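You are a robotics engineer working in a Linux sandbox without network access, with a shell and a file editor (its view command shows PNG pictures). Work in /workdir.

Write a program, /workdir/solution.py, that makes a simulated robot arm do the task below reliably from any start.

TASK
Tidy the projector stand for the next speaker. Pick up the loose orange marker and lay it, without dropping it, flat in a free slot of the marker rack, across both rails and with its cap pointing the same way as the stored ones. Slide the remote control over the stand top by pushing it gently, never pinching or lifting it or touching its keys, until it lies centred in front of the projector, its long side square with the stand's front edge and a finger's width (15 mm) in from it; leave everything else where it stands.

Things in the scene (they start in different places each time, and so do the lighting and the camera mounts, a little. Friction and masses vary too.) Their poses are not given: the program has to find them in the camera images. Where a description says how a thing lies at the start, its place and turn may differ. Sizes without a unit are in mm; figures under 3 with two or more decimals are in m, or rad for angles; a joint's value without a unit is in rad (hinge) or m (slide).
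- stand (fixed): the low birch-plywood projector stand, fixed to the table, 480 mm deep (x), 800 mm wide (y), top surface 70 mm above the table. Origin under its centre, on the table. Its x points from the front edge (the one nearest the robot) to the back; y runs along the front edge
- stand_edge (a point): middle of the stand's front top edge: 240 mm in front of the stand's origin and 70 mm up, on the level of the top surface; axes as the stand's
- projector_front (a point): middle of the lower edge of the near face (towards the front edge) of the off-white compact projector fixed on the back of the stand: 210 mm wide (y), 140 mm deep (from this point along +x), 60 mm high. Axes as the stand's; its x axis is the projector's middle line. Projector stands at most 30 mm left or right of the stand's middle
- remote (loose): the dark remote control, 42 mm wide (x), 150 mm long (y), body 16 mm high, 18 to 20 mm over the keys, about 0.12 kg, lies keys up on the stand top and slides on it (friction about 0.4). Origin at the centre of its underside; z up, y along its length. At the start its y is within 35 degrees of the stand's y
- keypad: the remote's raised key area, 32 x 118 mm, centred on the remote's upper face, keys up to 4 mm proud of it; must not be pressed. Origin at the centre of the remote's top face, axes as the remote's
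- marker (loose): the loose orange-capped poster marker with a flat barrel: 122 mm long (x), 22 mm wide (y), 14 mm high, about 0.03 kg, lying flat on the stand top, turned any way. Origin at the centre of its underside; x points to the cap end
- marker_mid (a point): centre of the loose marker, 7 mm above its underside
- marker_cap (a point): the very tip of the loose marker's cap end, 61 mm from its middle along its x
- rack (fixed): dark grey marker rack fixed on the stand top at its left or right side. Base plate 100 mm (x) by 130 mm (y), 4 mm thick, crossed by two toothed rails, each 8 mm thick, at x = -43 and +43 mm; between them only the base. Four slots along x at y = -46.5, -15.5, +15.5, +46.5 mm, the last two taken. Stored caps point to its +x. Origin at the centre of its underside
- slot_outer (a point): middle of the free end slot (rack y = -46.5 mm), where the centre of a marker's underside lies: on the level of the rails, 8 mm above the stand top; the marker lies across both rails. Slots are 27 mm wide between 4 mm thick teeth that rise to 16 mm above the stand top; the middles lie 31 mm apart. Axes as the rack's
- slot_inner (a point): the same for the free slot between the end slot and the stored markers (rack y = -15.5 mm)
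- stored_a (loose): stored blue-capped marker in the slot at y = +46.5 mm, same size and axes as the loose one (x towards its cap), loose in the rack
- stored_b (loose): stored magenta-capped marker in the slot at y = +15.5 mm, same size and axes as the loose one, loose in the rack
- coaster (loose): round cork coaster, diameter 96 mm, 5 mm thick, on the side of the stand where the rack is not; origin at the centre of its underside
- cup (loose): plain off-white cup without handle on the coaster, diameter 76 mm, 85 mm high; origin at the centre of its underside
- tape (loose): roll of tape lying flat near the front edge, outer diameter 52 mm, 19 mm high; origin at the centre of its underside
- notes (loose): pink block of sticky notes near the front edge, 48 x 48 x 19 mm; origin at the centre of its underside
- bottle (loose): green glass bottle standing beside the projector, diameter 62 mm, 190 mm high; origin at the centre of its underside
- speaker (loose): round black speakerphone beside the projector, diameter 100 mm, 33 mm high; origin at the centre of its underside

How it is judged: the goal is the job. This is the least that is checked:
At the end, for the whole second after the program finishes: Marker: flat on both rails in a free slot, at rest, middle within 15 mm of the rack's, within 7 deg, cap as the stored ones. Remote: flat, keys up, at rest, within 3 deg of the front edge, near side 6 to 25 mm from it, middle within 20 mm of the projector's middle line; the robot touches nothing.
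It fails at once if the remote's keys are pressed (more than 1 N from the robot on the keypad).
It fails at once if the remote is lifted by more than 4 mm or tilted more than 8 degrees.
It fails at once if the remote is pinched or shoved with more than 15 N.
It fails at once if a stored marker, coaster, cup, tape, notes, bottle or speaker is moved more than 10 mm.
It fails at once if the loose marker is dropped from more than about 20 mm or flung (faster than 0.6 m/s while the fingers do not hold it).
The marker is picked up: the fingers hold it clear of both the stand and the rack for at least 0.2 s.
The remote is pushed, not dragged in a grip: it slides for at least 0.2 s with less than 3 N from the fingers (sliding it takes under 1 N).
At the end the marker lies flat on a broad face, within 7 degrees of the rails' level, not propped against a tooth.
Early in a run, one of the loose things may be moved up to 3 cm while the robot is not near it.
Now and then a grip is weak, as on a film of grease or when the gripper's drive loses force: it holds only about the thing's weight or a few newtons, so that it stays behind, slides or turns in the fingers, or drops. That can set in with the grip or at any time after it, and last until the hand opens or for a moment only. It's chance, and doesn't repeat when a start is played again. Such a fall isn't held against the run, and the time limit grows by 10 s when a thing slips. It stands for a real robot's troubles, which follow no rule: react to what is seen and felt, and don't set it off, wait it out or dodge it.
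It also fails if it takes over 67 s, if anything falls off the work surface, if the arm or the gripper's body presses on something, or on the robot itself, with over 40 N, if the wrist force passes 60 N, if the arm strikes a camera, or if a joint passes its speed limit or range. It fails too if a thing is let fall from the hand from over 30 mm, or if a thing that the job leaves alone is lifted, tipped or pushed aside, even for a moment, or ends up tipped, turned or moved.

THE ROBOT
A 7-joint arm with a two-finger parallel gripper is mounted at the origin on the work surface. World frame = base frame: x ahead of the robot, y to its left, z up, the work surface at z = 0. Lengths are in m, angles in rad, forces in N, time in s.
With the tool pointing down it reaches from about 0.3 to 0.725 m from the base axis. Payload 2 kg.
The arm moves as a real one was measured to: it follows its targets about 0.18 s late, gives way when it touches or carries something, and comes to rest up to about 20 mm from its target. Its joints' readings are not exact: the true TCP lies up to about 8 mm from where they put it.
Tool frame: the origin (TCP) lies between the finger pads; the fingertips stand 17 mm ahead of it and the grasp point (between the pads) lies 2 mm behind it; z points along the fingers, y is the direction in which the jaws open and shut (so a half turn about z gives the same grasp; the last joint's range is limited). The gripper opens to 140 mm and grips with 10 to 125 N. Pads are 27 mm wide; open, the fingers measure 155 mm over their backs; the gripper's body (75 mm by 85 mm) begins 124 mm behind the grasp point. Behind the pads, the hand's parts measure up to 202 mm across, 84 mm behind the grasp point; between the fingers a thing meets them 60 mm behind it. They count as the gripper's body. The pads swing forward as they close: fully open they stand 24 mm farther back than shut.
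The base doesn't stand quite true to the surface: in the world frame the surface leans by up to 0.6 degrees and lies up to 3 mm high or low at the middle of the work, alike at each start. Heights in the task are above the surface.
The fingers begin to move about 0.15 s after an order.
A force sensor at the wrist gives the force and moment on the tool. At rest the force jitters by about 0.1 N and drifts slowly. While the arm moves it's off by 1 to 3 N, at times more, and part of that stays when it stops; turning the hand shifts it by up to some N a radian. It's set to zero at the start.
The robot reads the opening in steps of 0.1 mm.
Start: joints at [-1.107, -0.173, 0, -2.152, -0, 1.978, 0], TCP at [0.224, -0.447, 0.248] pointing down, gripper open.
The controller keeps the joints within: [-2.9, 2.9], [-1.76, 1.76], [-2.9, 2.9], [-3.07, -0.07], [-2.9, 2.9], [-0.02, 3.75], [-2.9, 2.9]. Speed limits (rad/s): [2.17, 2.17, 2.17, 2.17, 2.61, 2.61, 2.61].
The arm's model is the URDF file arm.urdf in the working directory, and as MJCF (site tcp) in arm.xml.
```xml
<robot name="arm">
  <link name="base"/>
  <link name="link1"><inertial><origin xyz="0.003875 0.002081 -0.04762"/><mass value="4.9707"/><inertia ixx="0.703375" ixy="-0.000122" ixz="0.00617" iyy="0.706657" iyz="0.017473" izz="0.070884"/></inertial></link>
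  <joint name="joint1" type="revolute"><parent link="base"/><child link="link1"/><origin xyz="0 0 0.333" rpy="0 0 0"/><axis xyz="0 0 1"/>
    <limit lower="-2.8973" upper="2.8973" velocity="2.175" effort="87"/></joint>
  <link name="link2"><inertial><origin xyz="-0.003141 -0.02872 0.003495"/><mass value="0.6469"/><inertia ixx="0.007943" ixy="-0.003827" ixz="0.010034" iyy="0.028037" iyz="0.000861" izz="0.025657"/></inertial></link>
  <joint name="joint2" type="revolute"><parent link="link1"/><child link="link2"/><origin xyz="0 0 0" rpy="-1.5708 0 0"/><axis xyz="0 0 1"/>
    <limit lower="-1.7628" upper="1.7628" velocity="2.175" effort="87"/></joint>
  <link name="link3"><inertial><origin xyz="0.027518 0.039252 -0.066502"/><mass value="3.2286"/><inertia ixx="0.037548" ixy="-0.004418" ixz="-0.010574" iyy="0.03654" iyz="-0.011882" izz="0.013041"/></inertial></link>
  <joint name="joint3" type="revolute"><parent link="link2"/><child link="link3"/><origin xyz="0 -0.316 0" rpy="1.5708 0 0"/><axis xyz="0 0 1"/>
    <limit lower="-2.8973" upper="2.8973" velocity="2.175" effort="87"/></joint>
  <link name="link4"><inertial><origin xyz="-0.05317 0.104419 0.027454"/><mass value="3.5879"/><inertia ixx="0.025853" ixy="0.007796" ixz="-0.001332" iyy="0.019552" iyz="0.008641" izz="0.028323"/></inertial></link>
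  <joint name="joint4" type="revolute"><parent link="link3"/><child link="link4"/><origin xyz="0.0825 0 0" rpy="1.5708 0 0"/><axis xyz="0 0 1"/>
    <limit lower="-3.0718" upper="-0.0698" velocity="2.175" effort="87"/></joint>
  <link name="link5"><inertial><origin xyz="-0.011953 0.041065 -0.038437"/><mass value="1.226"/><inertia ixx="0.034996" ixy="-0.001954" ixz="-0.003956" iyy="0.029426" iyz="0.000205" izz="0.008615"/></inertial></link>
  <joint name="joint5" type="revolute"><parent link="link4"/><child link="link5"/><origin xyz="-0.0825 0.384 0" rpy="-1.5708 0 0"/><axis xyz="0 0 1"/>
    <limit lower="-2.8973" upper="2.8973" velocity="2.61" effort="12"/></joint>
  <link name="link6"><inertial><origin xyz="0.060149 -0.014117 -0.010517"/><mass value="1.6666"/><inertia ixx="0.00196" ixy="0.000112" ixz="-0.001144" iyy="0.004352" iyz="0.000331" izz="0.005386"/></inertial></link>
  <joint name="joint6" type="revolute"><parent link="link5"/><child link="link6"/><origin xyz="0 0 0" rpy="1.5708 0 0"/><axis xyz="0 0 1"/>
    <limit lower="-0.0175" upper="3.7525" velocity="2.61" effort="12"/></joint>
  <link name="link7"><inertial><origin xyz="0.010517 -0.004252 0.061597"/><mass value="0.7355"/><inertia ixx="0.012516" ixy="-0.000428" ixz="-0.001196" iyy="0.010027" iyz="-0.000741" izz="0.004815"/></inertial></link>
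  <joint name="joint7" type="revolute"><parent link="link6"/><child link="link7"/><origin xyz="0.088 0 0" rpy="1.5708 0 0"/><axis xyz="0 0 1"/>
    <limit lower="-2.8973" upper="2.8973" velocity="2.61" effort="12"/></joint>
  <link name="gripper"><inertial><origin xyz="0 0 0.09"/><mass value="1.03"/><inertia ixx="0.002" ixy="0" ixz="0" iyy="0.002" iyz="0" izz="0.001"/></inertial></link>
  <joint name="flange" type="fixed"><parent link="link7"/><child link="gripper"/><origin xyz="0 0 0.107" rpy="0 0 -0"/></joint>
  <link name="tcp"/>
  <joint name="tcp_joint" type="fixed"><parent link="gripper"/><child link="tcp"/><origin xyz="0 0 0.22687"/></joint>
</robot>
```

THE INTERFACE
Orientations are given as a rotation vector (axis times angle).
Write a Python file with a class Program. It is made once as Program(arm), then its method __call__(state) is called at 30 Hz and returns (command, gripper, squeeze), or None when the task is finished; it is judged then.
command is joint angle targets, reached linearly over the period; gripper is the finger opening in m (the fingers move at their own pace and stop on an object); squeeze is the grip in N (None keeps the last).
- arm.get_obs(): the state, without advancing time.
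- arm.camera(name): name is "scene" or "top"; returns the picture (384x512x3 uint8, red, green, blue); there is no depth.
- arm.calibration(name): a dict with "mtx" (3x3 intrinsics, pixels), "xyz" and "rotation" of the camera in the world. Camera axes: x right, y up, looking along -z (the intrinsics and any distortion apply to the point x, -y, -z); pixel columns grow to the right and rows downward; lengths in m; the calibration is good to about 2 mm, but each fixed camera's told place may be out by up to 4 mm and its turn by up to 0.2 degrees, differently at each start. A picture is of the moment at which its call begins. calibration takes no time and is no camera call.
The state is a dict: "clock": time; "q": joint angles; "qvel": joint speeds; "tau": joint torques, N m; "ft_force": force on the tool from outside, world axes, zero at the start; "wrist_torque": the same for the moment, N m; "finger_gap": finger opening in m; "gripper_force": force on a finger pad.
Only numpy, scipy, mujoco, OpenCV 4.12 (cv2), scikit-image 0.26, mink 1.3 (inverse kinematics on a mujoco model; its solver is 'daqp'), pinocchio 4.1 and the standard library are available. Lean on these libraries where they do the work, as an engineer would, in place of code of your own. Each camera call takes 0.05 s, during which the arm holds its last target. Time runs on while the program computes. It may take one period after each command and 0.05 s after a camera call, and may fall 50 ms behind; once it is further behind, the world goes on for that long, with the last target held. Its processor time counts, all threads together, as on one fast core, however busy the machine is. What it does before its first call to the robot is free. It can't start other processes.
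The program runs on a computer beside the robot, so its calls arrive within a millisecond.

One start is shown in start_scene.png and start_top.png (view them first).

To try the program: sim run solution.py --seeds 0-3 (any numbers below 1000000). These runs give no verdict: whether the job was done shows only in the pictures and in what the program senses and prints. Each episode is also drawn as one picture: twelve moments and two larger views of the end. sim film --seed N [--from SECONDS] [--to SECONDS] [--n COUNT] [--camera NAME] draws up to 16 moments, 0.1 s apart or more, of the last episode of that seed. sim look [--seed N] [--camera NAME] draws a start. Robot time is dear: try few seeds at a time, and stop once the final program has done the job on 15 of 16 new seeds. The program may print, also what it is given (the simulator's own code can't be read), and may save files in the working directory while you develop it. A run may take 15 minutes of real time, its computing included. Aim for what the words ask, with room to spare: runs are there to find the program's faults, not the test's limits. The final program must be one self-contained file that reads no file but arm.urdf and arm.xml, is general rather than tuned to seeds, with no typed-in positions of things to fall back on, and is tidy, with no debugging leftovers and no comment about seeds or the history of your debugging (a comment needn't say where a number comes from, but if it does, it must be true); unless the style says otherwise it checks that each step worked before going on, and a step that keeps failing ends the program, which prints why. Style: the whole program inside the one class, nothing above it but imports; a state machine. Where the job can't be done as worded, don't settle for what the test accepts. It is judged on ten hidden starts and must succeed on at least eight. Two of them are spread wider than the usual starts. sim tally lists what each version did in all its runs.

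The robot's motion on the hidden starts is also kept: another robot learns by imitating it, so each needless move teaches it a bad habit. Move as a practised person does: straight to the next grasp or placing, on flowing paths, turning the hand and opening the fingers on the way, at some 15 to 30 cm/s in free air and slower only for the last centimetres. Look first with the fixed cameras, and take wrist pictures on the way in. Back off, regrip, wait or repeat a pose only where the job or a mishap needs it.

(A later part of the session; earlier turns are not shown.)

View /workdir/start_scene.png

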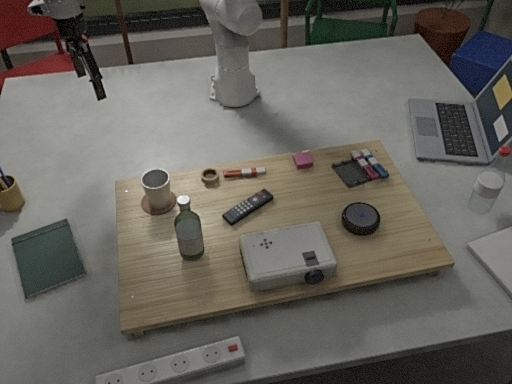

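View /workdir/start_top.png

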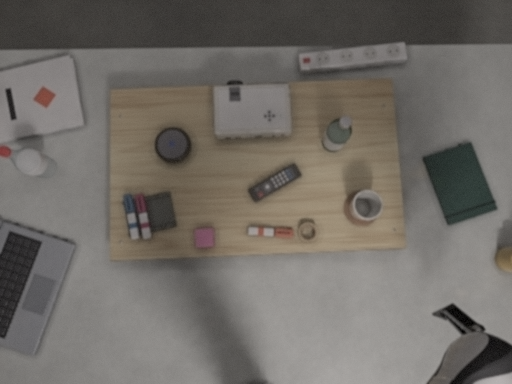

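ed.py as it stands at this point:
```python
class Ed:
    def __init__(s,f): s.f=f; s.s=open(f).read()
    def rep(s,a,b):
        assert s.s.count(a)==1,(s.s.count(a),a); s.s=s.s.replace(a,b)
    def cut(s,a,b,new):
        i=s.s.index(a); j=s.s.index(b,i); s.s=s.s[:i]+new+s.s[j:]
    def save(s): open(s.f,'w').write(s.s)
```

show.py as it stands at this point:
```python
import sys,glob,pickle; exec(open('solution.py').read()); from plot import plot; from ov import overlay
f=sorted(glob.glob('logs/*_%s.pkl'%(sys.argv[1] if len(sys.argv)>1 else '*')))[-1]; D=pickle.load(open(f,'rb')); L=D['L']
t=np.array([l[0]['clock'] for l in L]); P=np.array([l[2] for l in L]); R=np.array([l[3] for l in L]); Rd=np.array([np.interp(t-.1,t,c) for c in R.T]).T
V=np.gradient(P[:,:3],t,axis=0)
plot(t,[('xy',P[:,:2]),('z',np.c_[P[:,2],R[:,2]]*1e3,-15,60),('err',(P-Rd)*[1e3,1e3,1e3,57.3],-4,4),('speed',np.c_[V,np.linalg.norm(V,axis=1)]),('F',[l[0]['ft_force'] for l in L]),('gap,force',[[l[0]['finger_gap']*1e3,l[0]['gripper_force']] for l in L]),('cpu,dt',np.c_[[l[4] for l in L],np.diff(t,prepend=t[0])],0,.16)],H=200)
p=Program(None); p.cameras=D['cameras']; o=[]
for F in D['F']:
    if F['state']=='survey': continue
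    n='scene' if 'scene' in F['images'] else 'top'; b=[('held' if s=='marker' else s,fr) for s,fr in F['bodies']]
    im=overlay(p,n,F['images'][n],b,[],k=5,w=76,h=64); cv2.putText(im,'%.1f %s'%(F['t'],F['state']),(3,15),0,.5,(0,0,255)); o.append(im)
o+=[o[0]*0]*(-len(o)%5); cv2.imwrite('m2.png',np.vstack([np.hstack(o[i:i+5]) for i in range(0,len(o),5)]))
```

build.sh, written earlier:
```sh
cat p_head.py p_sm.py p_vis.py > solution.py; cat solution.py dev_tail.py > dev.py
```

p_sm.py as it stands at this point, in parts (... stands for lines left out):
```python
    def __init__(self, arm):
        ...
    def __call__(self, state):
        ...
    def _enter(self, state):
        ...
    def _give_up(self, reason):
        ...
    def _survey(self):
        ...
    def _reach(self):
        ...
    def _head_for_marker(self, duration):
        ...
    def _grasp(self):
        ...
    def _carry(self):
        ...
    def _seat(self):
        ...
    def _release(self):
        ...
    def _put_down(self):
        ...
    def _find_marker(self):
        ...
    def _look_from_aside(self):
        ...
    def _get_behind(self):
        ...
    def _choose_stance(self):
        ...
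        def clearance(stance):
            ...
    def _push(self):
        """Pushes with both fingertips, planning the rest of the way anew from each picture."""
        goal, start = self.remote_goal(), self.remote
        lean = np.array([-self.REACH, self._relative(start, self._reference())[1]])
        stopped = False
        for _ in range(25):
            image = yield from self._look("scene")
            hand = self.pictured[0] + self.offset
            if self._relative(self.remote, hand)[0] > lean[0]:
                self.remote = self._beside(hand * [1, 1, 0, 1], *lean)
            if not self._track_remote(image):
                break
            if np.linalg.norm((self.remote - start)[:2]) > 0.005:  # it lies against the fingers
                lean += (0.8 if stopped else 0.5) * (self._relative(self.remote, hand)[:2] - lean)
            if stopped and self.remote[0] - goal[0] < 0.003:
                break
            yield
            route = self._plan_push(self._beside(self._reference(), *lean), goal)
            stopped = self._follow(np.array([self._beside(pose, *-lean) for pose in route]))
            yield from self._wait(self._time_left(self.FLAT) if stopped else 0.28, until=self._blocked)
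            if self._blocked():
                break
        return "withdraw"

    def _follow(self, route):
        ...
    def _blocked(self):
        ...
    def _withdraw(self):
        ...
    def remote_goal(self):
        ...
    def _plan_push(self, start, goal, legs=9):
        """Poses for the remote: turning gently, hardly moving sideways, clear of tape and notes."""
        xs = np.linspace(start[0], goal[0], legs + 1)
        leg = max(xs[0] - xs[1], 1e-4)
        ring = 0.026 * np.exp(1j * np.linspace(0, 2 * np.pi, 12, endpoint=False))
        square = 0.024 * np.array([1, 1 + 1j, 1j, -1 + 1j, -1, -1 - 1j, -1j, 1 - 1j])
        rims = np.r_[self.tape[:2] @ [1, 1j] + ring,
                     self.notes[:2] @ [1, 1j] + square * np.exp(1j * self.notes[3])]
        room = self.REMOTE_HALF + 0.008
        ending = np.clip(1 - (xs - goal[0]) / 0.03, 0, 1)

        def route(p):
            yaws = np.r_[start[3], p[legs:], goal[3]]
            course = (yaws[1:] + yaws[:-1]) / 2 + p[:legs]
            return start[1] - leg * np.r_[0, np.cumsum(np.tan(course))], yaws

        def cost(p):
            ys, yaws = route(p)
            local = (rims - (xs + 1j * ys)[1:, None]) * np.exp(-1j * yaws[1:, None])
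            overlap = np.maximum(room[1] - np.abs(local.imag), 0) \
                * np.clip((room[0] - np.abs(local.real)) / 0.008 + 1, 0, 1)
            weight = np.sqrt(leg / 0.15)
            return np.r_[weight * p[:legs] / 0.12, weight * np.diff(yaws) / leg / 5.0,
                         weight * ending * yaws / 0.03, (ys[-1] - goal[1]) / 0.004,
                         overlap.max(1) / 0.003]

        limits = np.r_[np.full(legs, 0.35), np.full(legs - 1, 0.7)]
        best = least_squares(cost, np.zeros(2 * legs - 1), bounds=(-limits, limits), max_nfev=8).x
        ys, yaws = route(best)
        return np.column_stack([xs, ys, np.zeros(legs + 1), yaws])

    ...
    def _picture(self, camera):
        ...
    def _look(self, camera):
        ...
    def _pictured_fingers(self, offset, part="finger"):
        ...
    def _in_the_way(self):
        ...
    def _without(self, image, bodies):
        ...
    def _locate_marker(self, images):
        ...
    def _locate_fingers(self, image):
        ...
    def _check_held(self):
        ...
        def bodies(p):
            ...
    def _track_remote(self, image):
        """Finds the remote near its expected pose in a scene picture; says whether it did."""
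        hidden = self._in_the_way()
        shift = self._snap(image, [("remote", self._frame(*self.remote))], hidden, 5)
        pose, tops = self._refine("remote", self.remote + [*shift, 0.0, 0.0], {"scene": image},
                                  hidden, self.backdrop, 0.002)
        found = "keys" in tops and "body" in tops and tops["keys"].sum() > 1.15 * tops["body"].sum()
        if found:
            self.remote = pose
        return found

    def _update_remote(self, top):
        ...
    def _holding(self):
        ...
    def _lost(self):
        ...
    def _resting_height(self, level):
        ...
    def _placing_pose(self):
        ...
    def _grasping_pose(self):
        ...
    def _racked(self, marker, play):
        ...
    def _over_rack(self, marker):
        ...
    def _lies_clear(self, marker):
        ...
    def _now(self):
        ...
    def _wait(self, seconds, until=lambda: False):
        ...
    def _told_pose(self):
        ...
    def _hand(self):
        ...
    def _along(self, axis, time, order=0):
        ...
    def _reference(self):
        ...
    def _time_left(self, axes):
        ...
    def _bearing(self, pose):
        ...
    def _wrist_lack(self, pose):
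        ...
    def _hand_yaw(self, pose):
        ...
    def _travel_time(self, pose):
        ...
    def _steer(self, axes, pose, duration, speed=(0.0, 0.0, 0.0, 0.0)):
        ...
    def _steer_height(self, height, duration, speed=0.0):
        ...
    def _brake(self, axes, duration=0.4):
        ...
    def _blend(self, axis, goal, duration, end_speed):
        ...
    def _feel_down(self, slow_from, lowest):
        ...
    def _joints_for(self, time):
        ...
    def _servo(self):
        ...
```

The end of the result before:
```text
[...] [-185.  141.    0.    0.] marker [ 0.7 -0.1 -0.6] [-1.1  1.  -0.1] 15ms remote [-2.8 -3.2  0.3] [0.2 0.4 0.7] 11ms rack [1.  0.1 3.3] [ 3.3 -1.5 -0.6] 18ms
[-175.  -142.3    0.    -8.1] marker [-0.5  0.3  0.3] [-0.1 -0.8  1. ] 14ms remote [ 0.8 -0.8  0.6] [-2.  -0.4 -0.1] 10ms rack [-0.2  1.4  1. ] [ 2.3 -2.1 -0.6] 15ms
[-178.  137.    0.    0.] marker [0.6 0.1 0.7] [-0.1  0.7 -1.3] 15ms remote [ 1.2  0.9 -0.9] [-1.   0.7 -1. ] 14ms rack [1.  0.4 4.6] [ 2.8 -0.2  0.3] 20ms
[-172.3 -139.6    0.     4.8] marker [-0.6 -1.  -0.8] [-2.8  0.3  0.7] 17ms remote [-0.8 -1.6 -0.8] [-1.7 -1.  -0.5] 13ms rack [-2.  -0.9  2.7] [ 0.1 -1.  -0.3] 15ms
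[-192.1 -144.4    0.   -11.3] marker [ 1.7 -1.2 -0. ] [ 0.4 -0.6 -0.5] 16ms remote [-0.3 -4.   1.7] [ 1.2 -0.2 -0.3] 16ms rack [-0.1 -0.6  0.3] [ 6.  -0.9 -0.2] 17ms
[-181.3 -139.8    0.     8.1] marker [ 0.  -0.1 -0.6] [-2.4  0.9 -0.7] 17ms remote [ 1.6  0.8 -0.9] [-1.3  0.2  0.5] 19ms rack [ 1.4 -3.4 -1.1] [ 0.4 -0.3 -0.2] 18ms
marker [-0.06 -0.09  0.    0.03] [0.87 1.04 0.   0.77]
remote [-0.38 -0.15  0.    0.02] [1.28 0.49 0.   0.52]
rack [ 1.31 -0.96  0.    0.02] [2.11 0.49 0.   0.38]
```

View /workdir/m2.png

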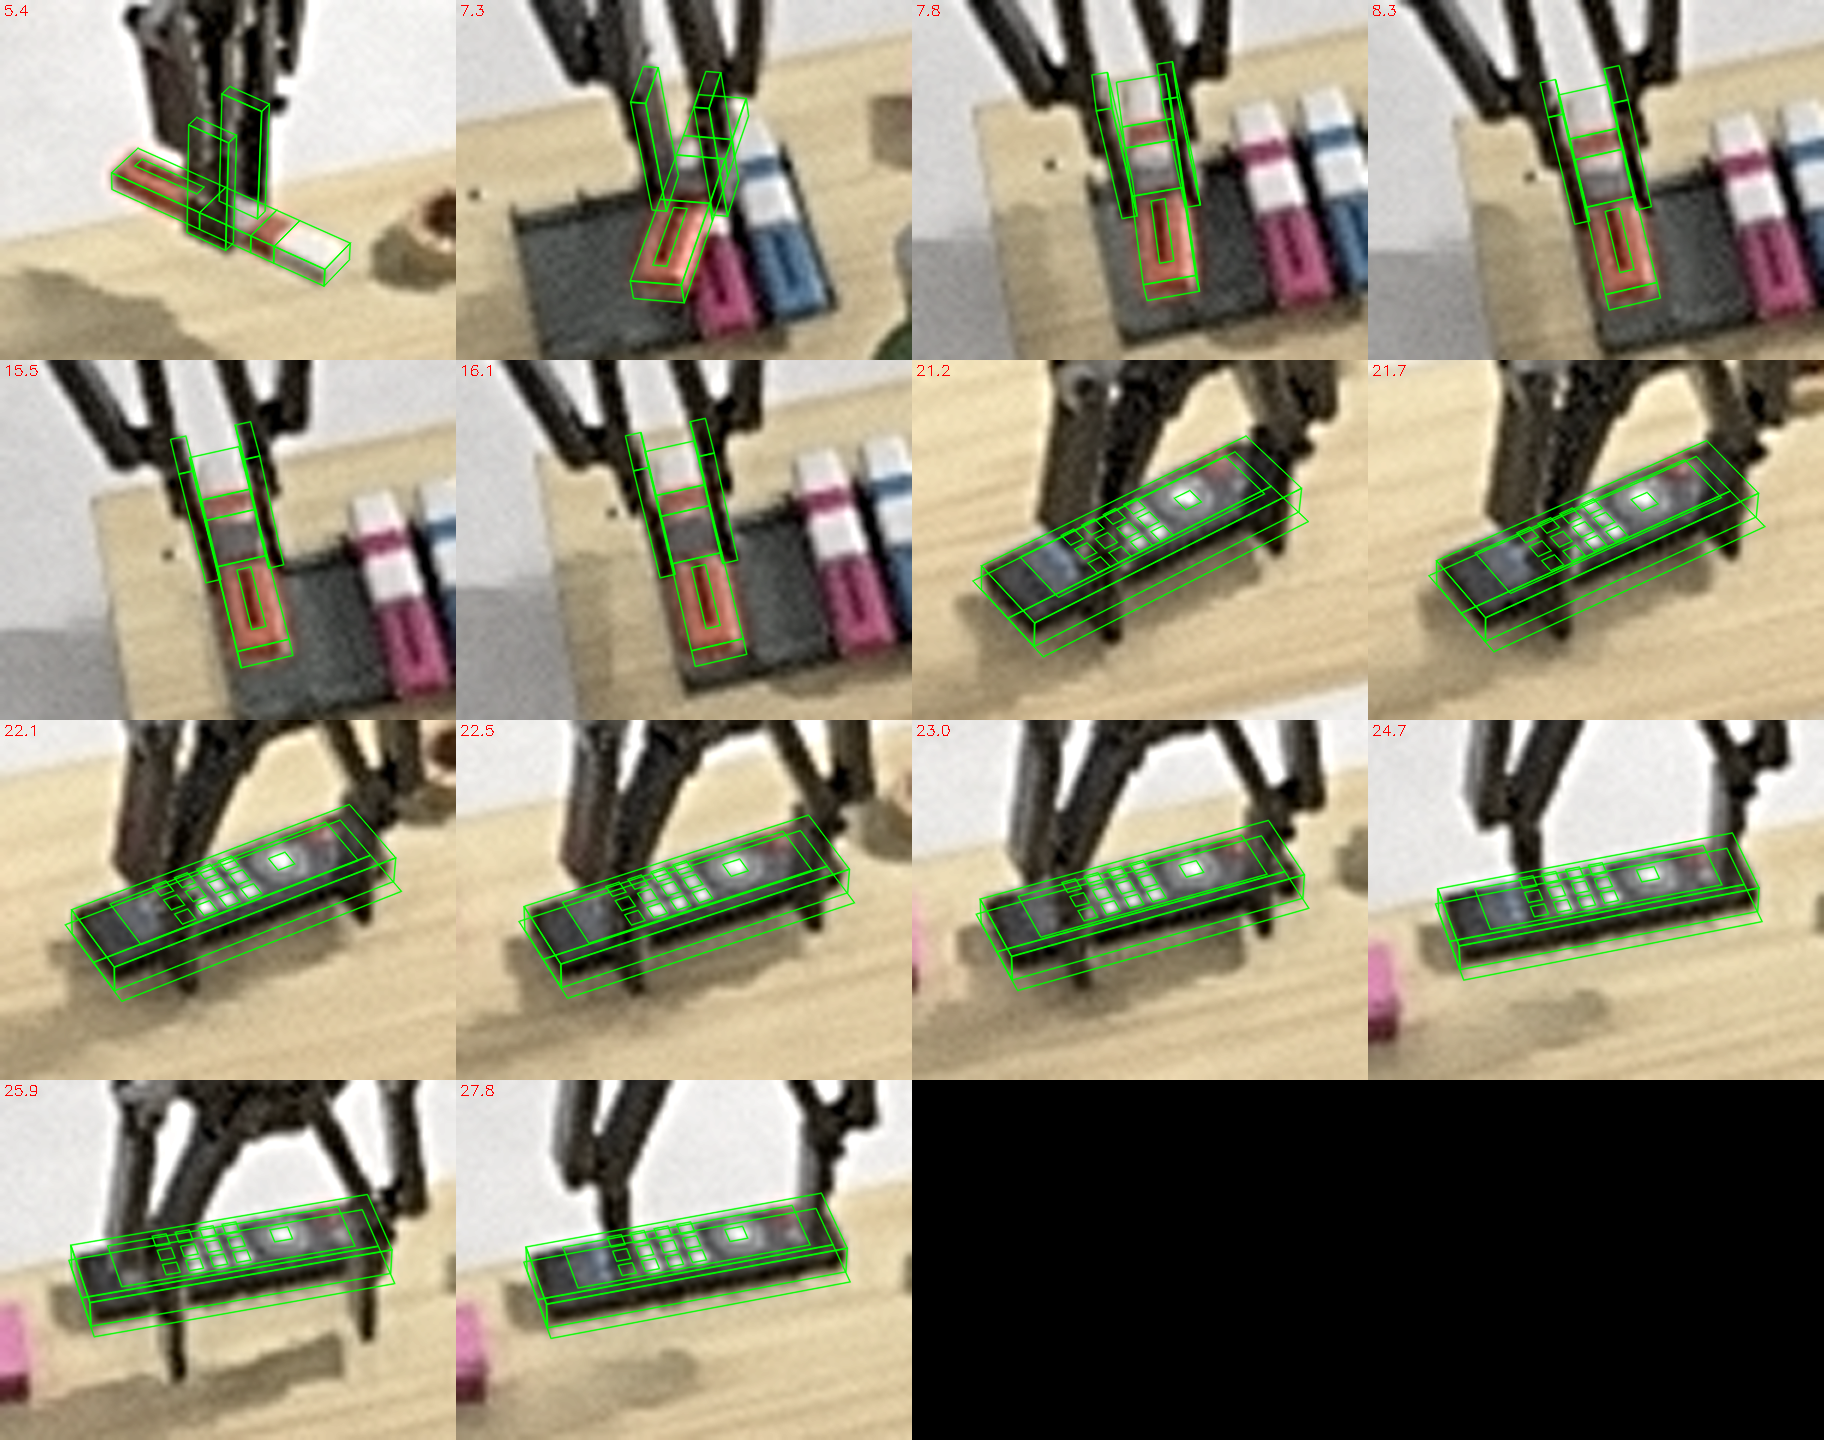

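```bash
cd /workdir; python - <<'E'
from ed import Ed
s=Ed('p_sm.py')
s.rep('''        found = "keys" in tops and "body" in tops and tops["keys"].sum() > 1.15 * tops["body"].sum()
''','''        light = {paint: colour.sum() for paint, colour in tops.items()}
        found = max(light.get("keys", 0), light.get("dial", 0)) > 1.15 * light.get("body", np.inf)
''')
s.cut("        stopped = False\n","            yield\n            route",'''        stopped, misses = False, 0
        for _ in range(25):
            image = yield from self._look("scene")
            hand = self.pictured[0] + self.offset
            if self._relative(self.remote, hand)[0] > lean[0]:
                self.remote = self._beside(hand * [1, 1, 0, 1], *lean)
            misses = 0 if self._track_remote(image) else misses + 1
            if np.linalg.norm((self.remote - start)[:2]) > 0.005:  # it lies against the fingers
                seen = self._relative(self.remote, hand)
                lean += (0.8 if stopped else 0.6) * (seen[:2] - lean)
                self.offset[3] += 0.35 * np.clip(seen[3], -0.03, 0.03)
            if misses > 1 or (stopped and self.remote[0] - goal[0] < 0.003):
                break
''')
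s.rep("(self.remote, _) = x","") if 0 else None
s.rep("square = 0.024 *","square = 0.026 *")
s.save()
E
sh build.sh; sim run dev.py --seeds 5; sim run dev.py --seeds 6;  sim run dev.py --seeds 8; python show.py
```

View /workdir/m.png

```text
seed 5: ran (18.98 s, 0.23 s of it while the program computed)
  peaks (forces smoothed over 0.04 s; joint_speed as a share of its limit): {'wrist_N': 7.52, 'joint_speed': 0.55}
  printed:
    0.32 survey -> reach off [0.0, 0.0, 0.0, 0.0]
    0.32   mk [-180.7, 27.2, 0.0, -88.5] rack [-120.3, 294.4, 0.0, -7.4] rem [-36.8, -32.1, 0.0, 29.9] proj [82.0, -6.0, 0.0, 0.0] notes [-196.4, 141.7, 0.0, 8.1] tape [-188.0, -142.0, 0.0, 0.0]
    3.25 reach -> grasp off [-5.1, 0.6, 0.0, 0.0]
    4.48     feel True z 2.4 
    4.78 grasp -> carry off [-5.1, 0.6, -4.7, 0.0]
    4.78   gap 0.020711 sink 2.0 flip 0.0
    5.40     held [-24.5, -221.1, 32.1, -79.4] off [-7.4, 2.1, -4.7, 0.0] slide 2.6 pitch 0.0
    6.15     held [-7.0, -50.4, 33.8, -18.0] off [-7.7, 0.9, -4.7, -0.3] slide 0.4 pitch 0.0
    6.65 carry -> seat off [-7.7, 0.9, -4.7, -0.3]
    6.73     held [-2.9, -1.5, 19.7, -0.4] off [-6.8, -0.5, -4.7, -0.5] slide -3.8 pitch 0.0
    7.63     feel True z 9.4 rails 10.0
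    7.63 seat -> release off [-6.8, -0.5, -4.7, -0.5]
    8.00 release -> find marker off [-6.8, -0.5, -4.7, -0.5]
    8.00   racked [4.7, 0.5, 0.0, -1.0] True
    10.62 find marker -> get behind off [-6.8, -0.5, -4.7, -0.5]
    10.62   marker [-121.4, 248.8, 7.8, -6.5]
    12.55     feel False z -1.5 
    12.55 get behind -> push off [-6.8, -0.5, -4.7, -0.5]
    12.63     push True [166.7, -25.1, 0.0, 30.9] lean [-47.0, 0.8, 2.2, 0.9]
    13.05     push True [166.2, -25.1, 0.0, 30.6] lean [-45.6, 1.9, 5.1, 2.0]
    13.47     push True [156.3, -26.7, 0.0, 17.0] lean [-38.3, 1.1, 5.0, 0.4]
    13.88     push True [141.4, -26.3, 0.0, 2.7] lean [-32.4, 2.4, 4.7, -2.2]
    14.30     push True [120.5, -25.7, 0.0, -7.4] lean [-31.3, 2.0, 4.6, -2.3]
    14.72     push True [100.1, -21.5, 0.0, -11.2] lean [-28.7, 1.8, 4.6, -0.5]
    15.13     push True [75.8, -15.2, 0.0, -12.8] lean [-28.9, 1.5, 4.5, -0.3]
    15.55     push True [50.0, -8.2, 0.0, -11.4] lean [-29.7, 1.2, 4.5, -0.6]
    15.97     push True [21.8, -3.4, 0.0, -7.3] lean [-33.0, 0.5, 4.5, -1.8]
    16.72     push True [2.1, -2.8, 0.0, 0.8] lean [-29.5, -1.3, 4.5, 0.8]
    16.72 push -> withdraw off [-6.8, -0.5, -4.7, -2.4]
    17.63     push True [-0.5, -1.9, 0.0, -1.0] lean [-57.4, -0.9, -29.4, -1.3]
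    17.63 withdraw -> None off [-6.8, -0.5, -4.7, -2.4]
    17.63   REMOTE [-0.5, -1.9, 0.0, -1.0]
    log pid 7698
seed 5 drawn, picture: /workdir/pics/film_17_5.png
1 run
seed 6: ran (19.73 s, 0.22 s of it while the program computed)
  peaks (forces smoothed over 0.04 s; joint_speed as a share of its limit): {'wrist_N': 7.74, 'joint_speed': 0.56}
  printed:
    0.30 survey -> reach off [0.0, 0.0, 0.0, 0.0]
    0.30   mk [-181.3, 15.5, 0.0, -80.0] rack [-134.4, 297.4, 0.0, 9.1] rem [-48.3, -31.0, 0.0, -4.3] proj [92.8, 6.4, 0.0, 0.0] notes [-185.4, 142.4, 0.0, 14.0] tape [-174.0, -140.0, 0.0, 0.0]
    2.90 reach -> grasp off [-4.2, -0.4, 0.0, 0.0]
    4.17     feel True z 2.0 
    4.47 grasp -> carry off [-4.2, -0.4, -4.3, 0.0]
    4.47   gap 0.020711 sink 2.0 flip 0.0
    5.08     held [-89.1, -218.1, 32.3, -87.7] off [-6.5, 1.3, -4.3, -0.0] slide 2.3 pitch 0.0
    5.90     held [-21.1, -46.0, 33.8, -18.1] off [-7.3, -0.4, -4.3, -0.2] slide -0.1 pitch 0.0
    6.40 carry -> seat off [-7.3, -0.4, -4.3, -0.2]
    6.48     held [7.1, -1.2, 19.7, -0.4] off [-4.0, -1.2, -4.3, -0.5] slide 3.9 pitch -0.0
    7.15     feel True z 15.7 rails 10.0
    7.50     held [2.4, -0.1, 10.3, -0.4] off [-3.2, -1.5, -4.3, -0.8] slide 5.3 pitch -0.0
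    7.90     feel True z 15.7 rails 10.0
    8.25     held [-1.0, -0.7, 10.7, -0.5] off [-2.9, -1.8, -4.3, -1.2] slide 3.8 pitch -0.0
    8.73     held [-0.2, 3.3, 12.5, -0.3] off [-3.2, -1.5, -4.3, -1.5] slide 4.4 pitch -0.0
    9.10     feel True z 16.5 rails 10.0
    9.45     held [-0.5, 3.4, 10.9, -0.3] off [-3.8, -1.3, -4.3, -1.9] slide 4.6 pitch -0.0
    9.93     held [2.3, -3.2, 12.5, -0.2] off [-2.9, -1.7, -4.3, -2.0] slide 5.1 pitch -0.0
    10.67     feel True z 9.0 rails 10.0
    10.67 seat -> release off [-2.9, -1.7, -4.3, -2.0]
    11.13 release -> get behind off [-2.9, -1.7, -4.3, -2.0]
    11.13   racked [-4.4, -2.4, 0.0, 1.9] True
    13.53     feel False z -1.0 
    13.53 get behind -> push off [-2.9, -1.7, -4.3, -2.0]
    13.62     push True [156.6, -38.3, 0.0, -7.1] lean [-46.1, -0.4, 1.8, -2.9]
    14.03     push True [157.2, -38.3, 0.0, -7.9] lean [-44.9, -0.6, 5.0, -3.4]
    14.45     push True [150.7, -36.6, 0.0, -10.4] lean [-37.8, -0.9, 4.9, -2.0]
    14.87     push True [131.7, -33.1, 0.0, -13.5] lean [-37.6, -1.4, 4.8, -0.6]
    15.28     push True [110.5, -26.8, 0.0, -15.0] lean [-36.8, -2.0, 4.6, 0.4]
    15.70     push True [86.2, -18.9, 0.0, -14.8] lean [-37.4, -2.2, 4.5, 0.8]
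    16.12     push True [60.8, -10.8, 0.0, -12.9] lean [-38.4, -2.2, 4.5, 0.7]
    16.53     push True [39.4, -4.9, 0.0, -10.8] lean [-34.6, -1.9, 4.5, -2.5]
    16.95     push True [16.1, -0.8, 0.0, -5.3] lean [-33.8, -1.7, 4.5, -3.2]
    17.47     push True [1.0, -0.7, 0.0, -0.7] lean [-33.8, -2.1, 4.5, -0.6]
    17.47 push -> withdraw off [-2.9, -1.7, -4.3, -3.6]
    18.38     push True [1.5, 0.1, 0.0, -0.1] lean [-58.4, -2.1, -29.4, 0.2]
    18.38 withdraw -> None off [-2.9, -1.7, -4.3, -3.6]
    18.38   REMOTE [1.5, 0.1, 0.0, -0.1]
    log pid 9553
seed 6 drawn, picture: /workdir/pics/film_18_6.png
1 run
seed 8: ran (19.39 s, 0.28 s of it while the program computed)
  peaks (forces smoothed over 0.04 s; joint_speed as a share of its limit): {'wrist_N': 6.92, 'joint_speed': 0.7}
  printed:
    0.36 survey -> reach off [0.0, 0.0, 0.0, 0.0]
    0.36   mk [-177.2, -0.2, 0.0, -178.3] rack [-129.6, 282.6, 0.0, -7.2] rem [-30.8, -23.2, 0.0, -14.7] proj [88.0, -8.0, 0.0, 0.0] notes [-185.0, 141.0, 0.0, 0.0] tape [-190.0, -144.0, 0.0, 0.0]
    3.09 reach -> grasp off [2.4, 0.5, 0.0, 0.0]
    4.29     feel True z 3.4 
    4.59 grasp -> carry off [2.4, 0.5, -5.6, 0.0]
    4.59   gap 0.020711 sink 2.0 flip 3.141592653589793
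    5.21     held [14.6, 238.3, 32.2, -170.6] off [-0.8, 2.3, -5.6, -0.4] slide -0.3 pitch -0.0
    7.12     held [1.9, 17.0, 33.5, -10.3] off [-2.4, -1.4, -5.6, -1.3] slide -0.8 pitch 0.0
    7.62 carry -> seat off [-2.4, -1.4, -5.6, -1.3]
    7.71     held [-0.8, 0.4, 19.5, -0.8] off [-0.1, -1.9, -5.6, -2.0] slide 0.5 pitch 0.0
    8.51     feel True z 11.7 rails 10.0
    8.51 seat -> release off [-0.1, -1.9, -5.6, -2.0]
    8.97 release -> get behind off [-0.1, -1.9, -5.6, -2.0]
    8.97   racked [-11.6, -0.3, 0.0, 0.8] True
    12.38     feel False z -1.0 
    12.38 get behind -> push off [-0.1, -1.9, -5.6, -2.0]
    12.46     push True [173.6, -15.3, 0.0, -16.2] lean [-46.4, -0.2, 1.8, -1.3]
    12.88     push True [172.7, -15.0, 0.0, -16.5] lean [-46.6, -0.1, 4.9, -1.6]
    13.29     push True [173.1, -14.8, 0.0, -14.7] lean [-31.8, 0.5, 4.9, -1.5]
    13.71     push True [145.4, -9.3, 0.0, -13.8] lean [-39.9, 0.4, 4.7, -2.9]
    14.12     push True [121.9, -5.7, 0.0, -10.1] lean [-40.8, -0.1, 4.6, -1.1]
    14.54     push True [100.2, -3.0, 0.0, -9.4] lean [-38.6, -0.1, 4.5, -3.1]
    14.96     push True [79.2, -0.9, 0.0, -9.6] lean [-35.1, -0.2, 4.5, -5.4]
    15.38     push True [51.7, 0.5, 0.0, -3.8] lean [-38.0, -0.2, 4.5, -1.6]
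    15.79     push True [24.0, -0.1, 0.0, 3.0] lean [-41.2, -0.9, 4.5, 4.0]
    16.61     push True [4.2, 0.1, 0.0, -1.3] lean [-35.4, 0.2, 4.5, -1.4]
    17.12     push True [-0.4, 0.5, 0.0, 0.1] lean [-36.9, -0.1, 4.5, 0.2]
    17.12 push -> withdraw off [-0.1, -1.9, -5.6, -4.6]
    18.04     push True [0.1, 2.9, 0.0, 0.7] lean [-61.4, 2.4, -29.3, 0.7]
    18.04 withdraw -> None off [-0.1, -1.9, -5.6, -4.6]
    18.04   REMOTE [0.1, 2.9, 0.0, 0.7]
    log pid 11515
seed 8 drawn, picture: /workdir/pics/film_19_8.png
1 run
```

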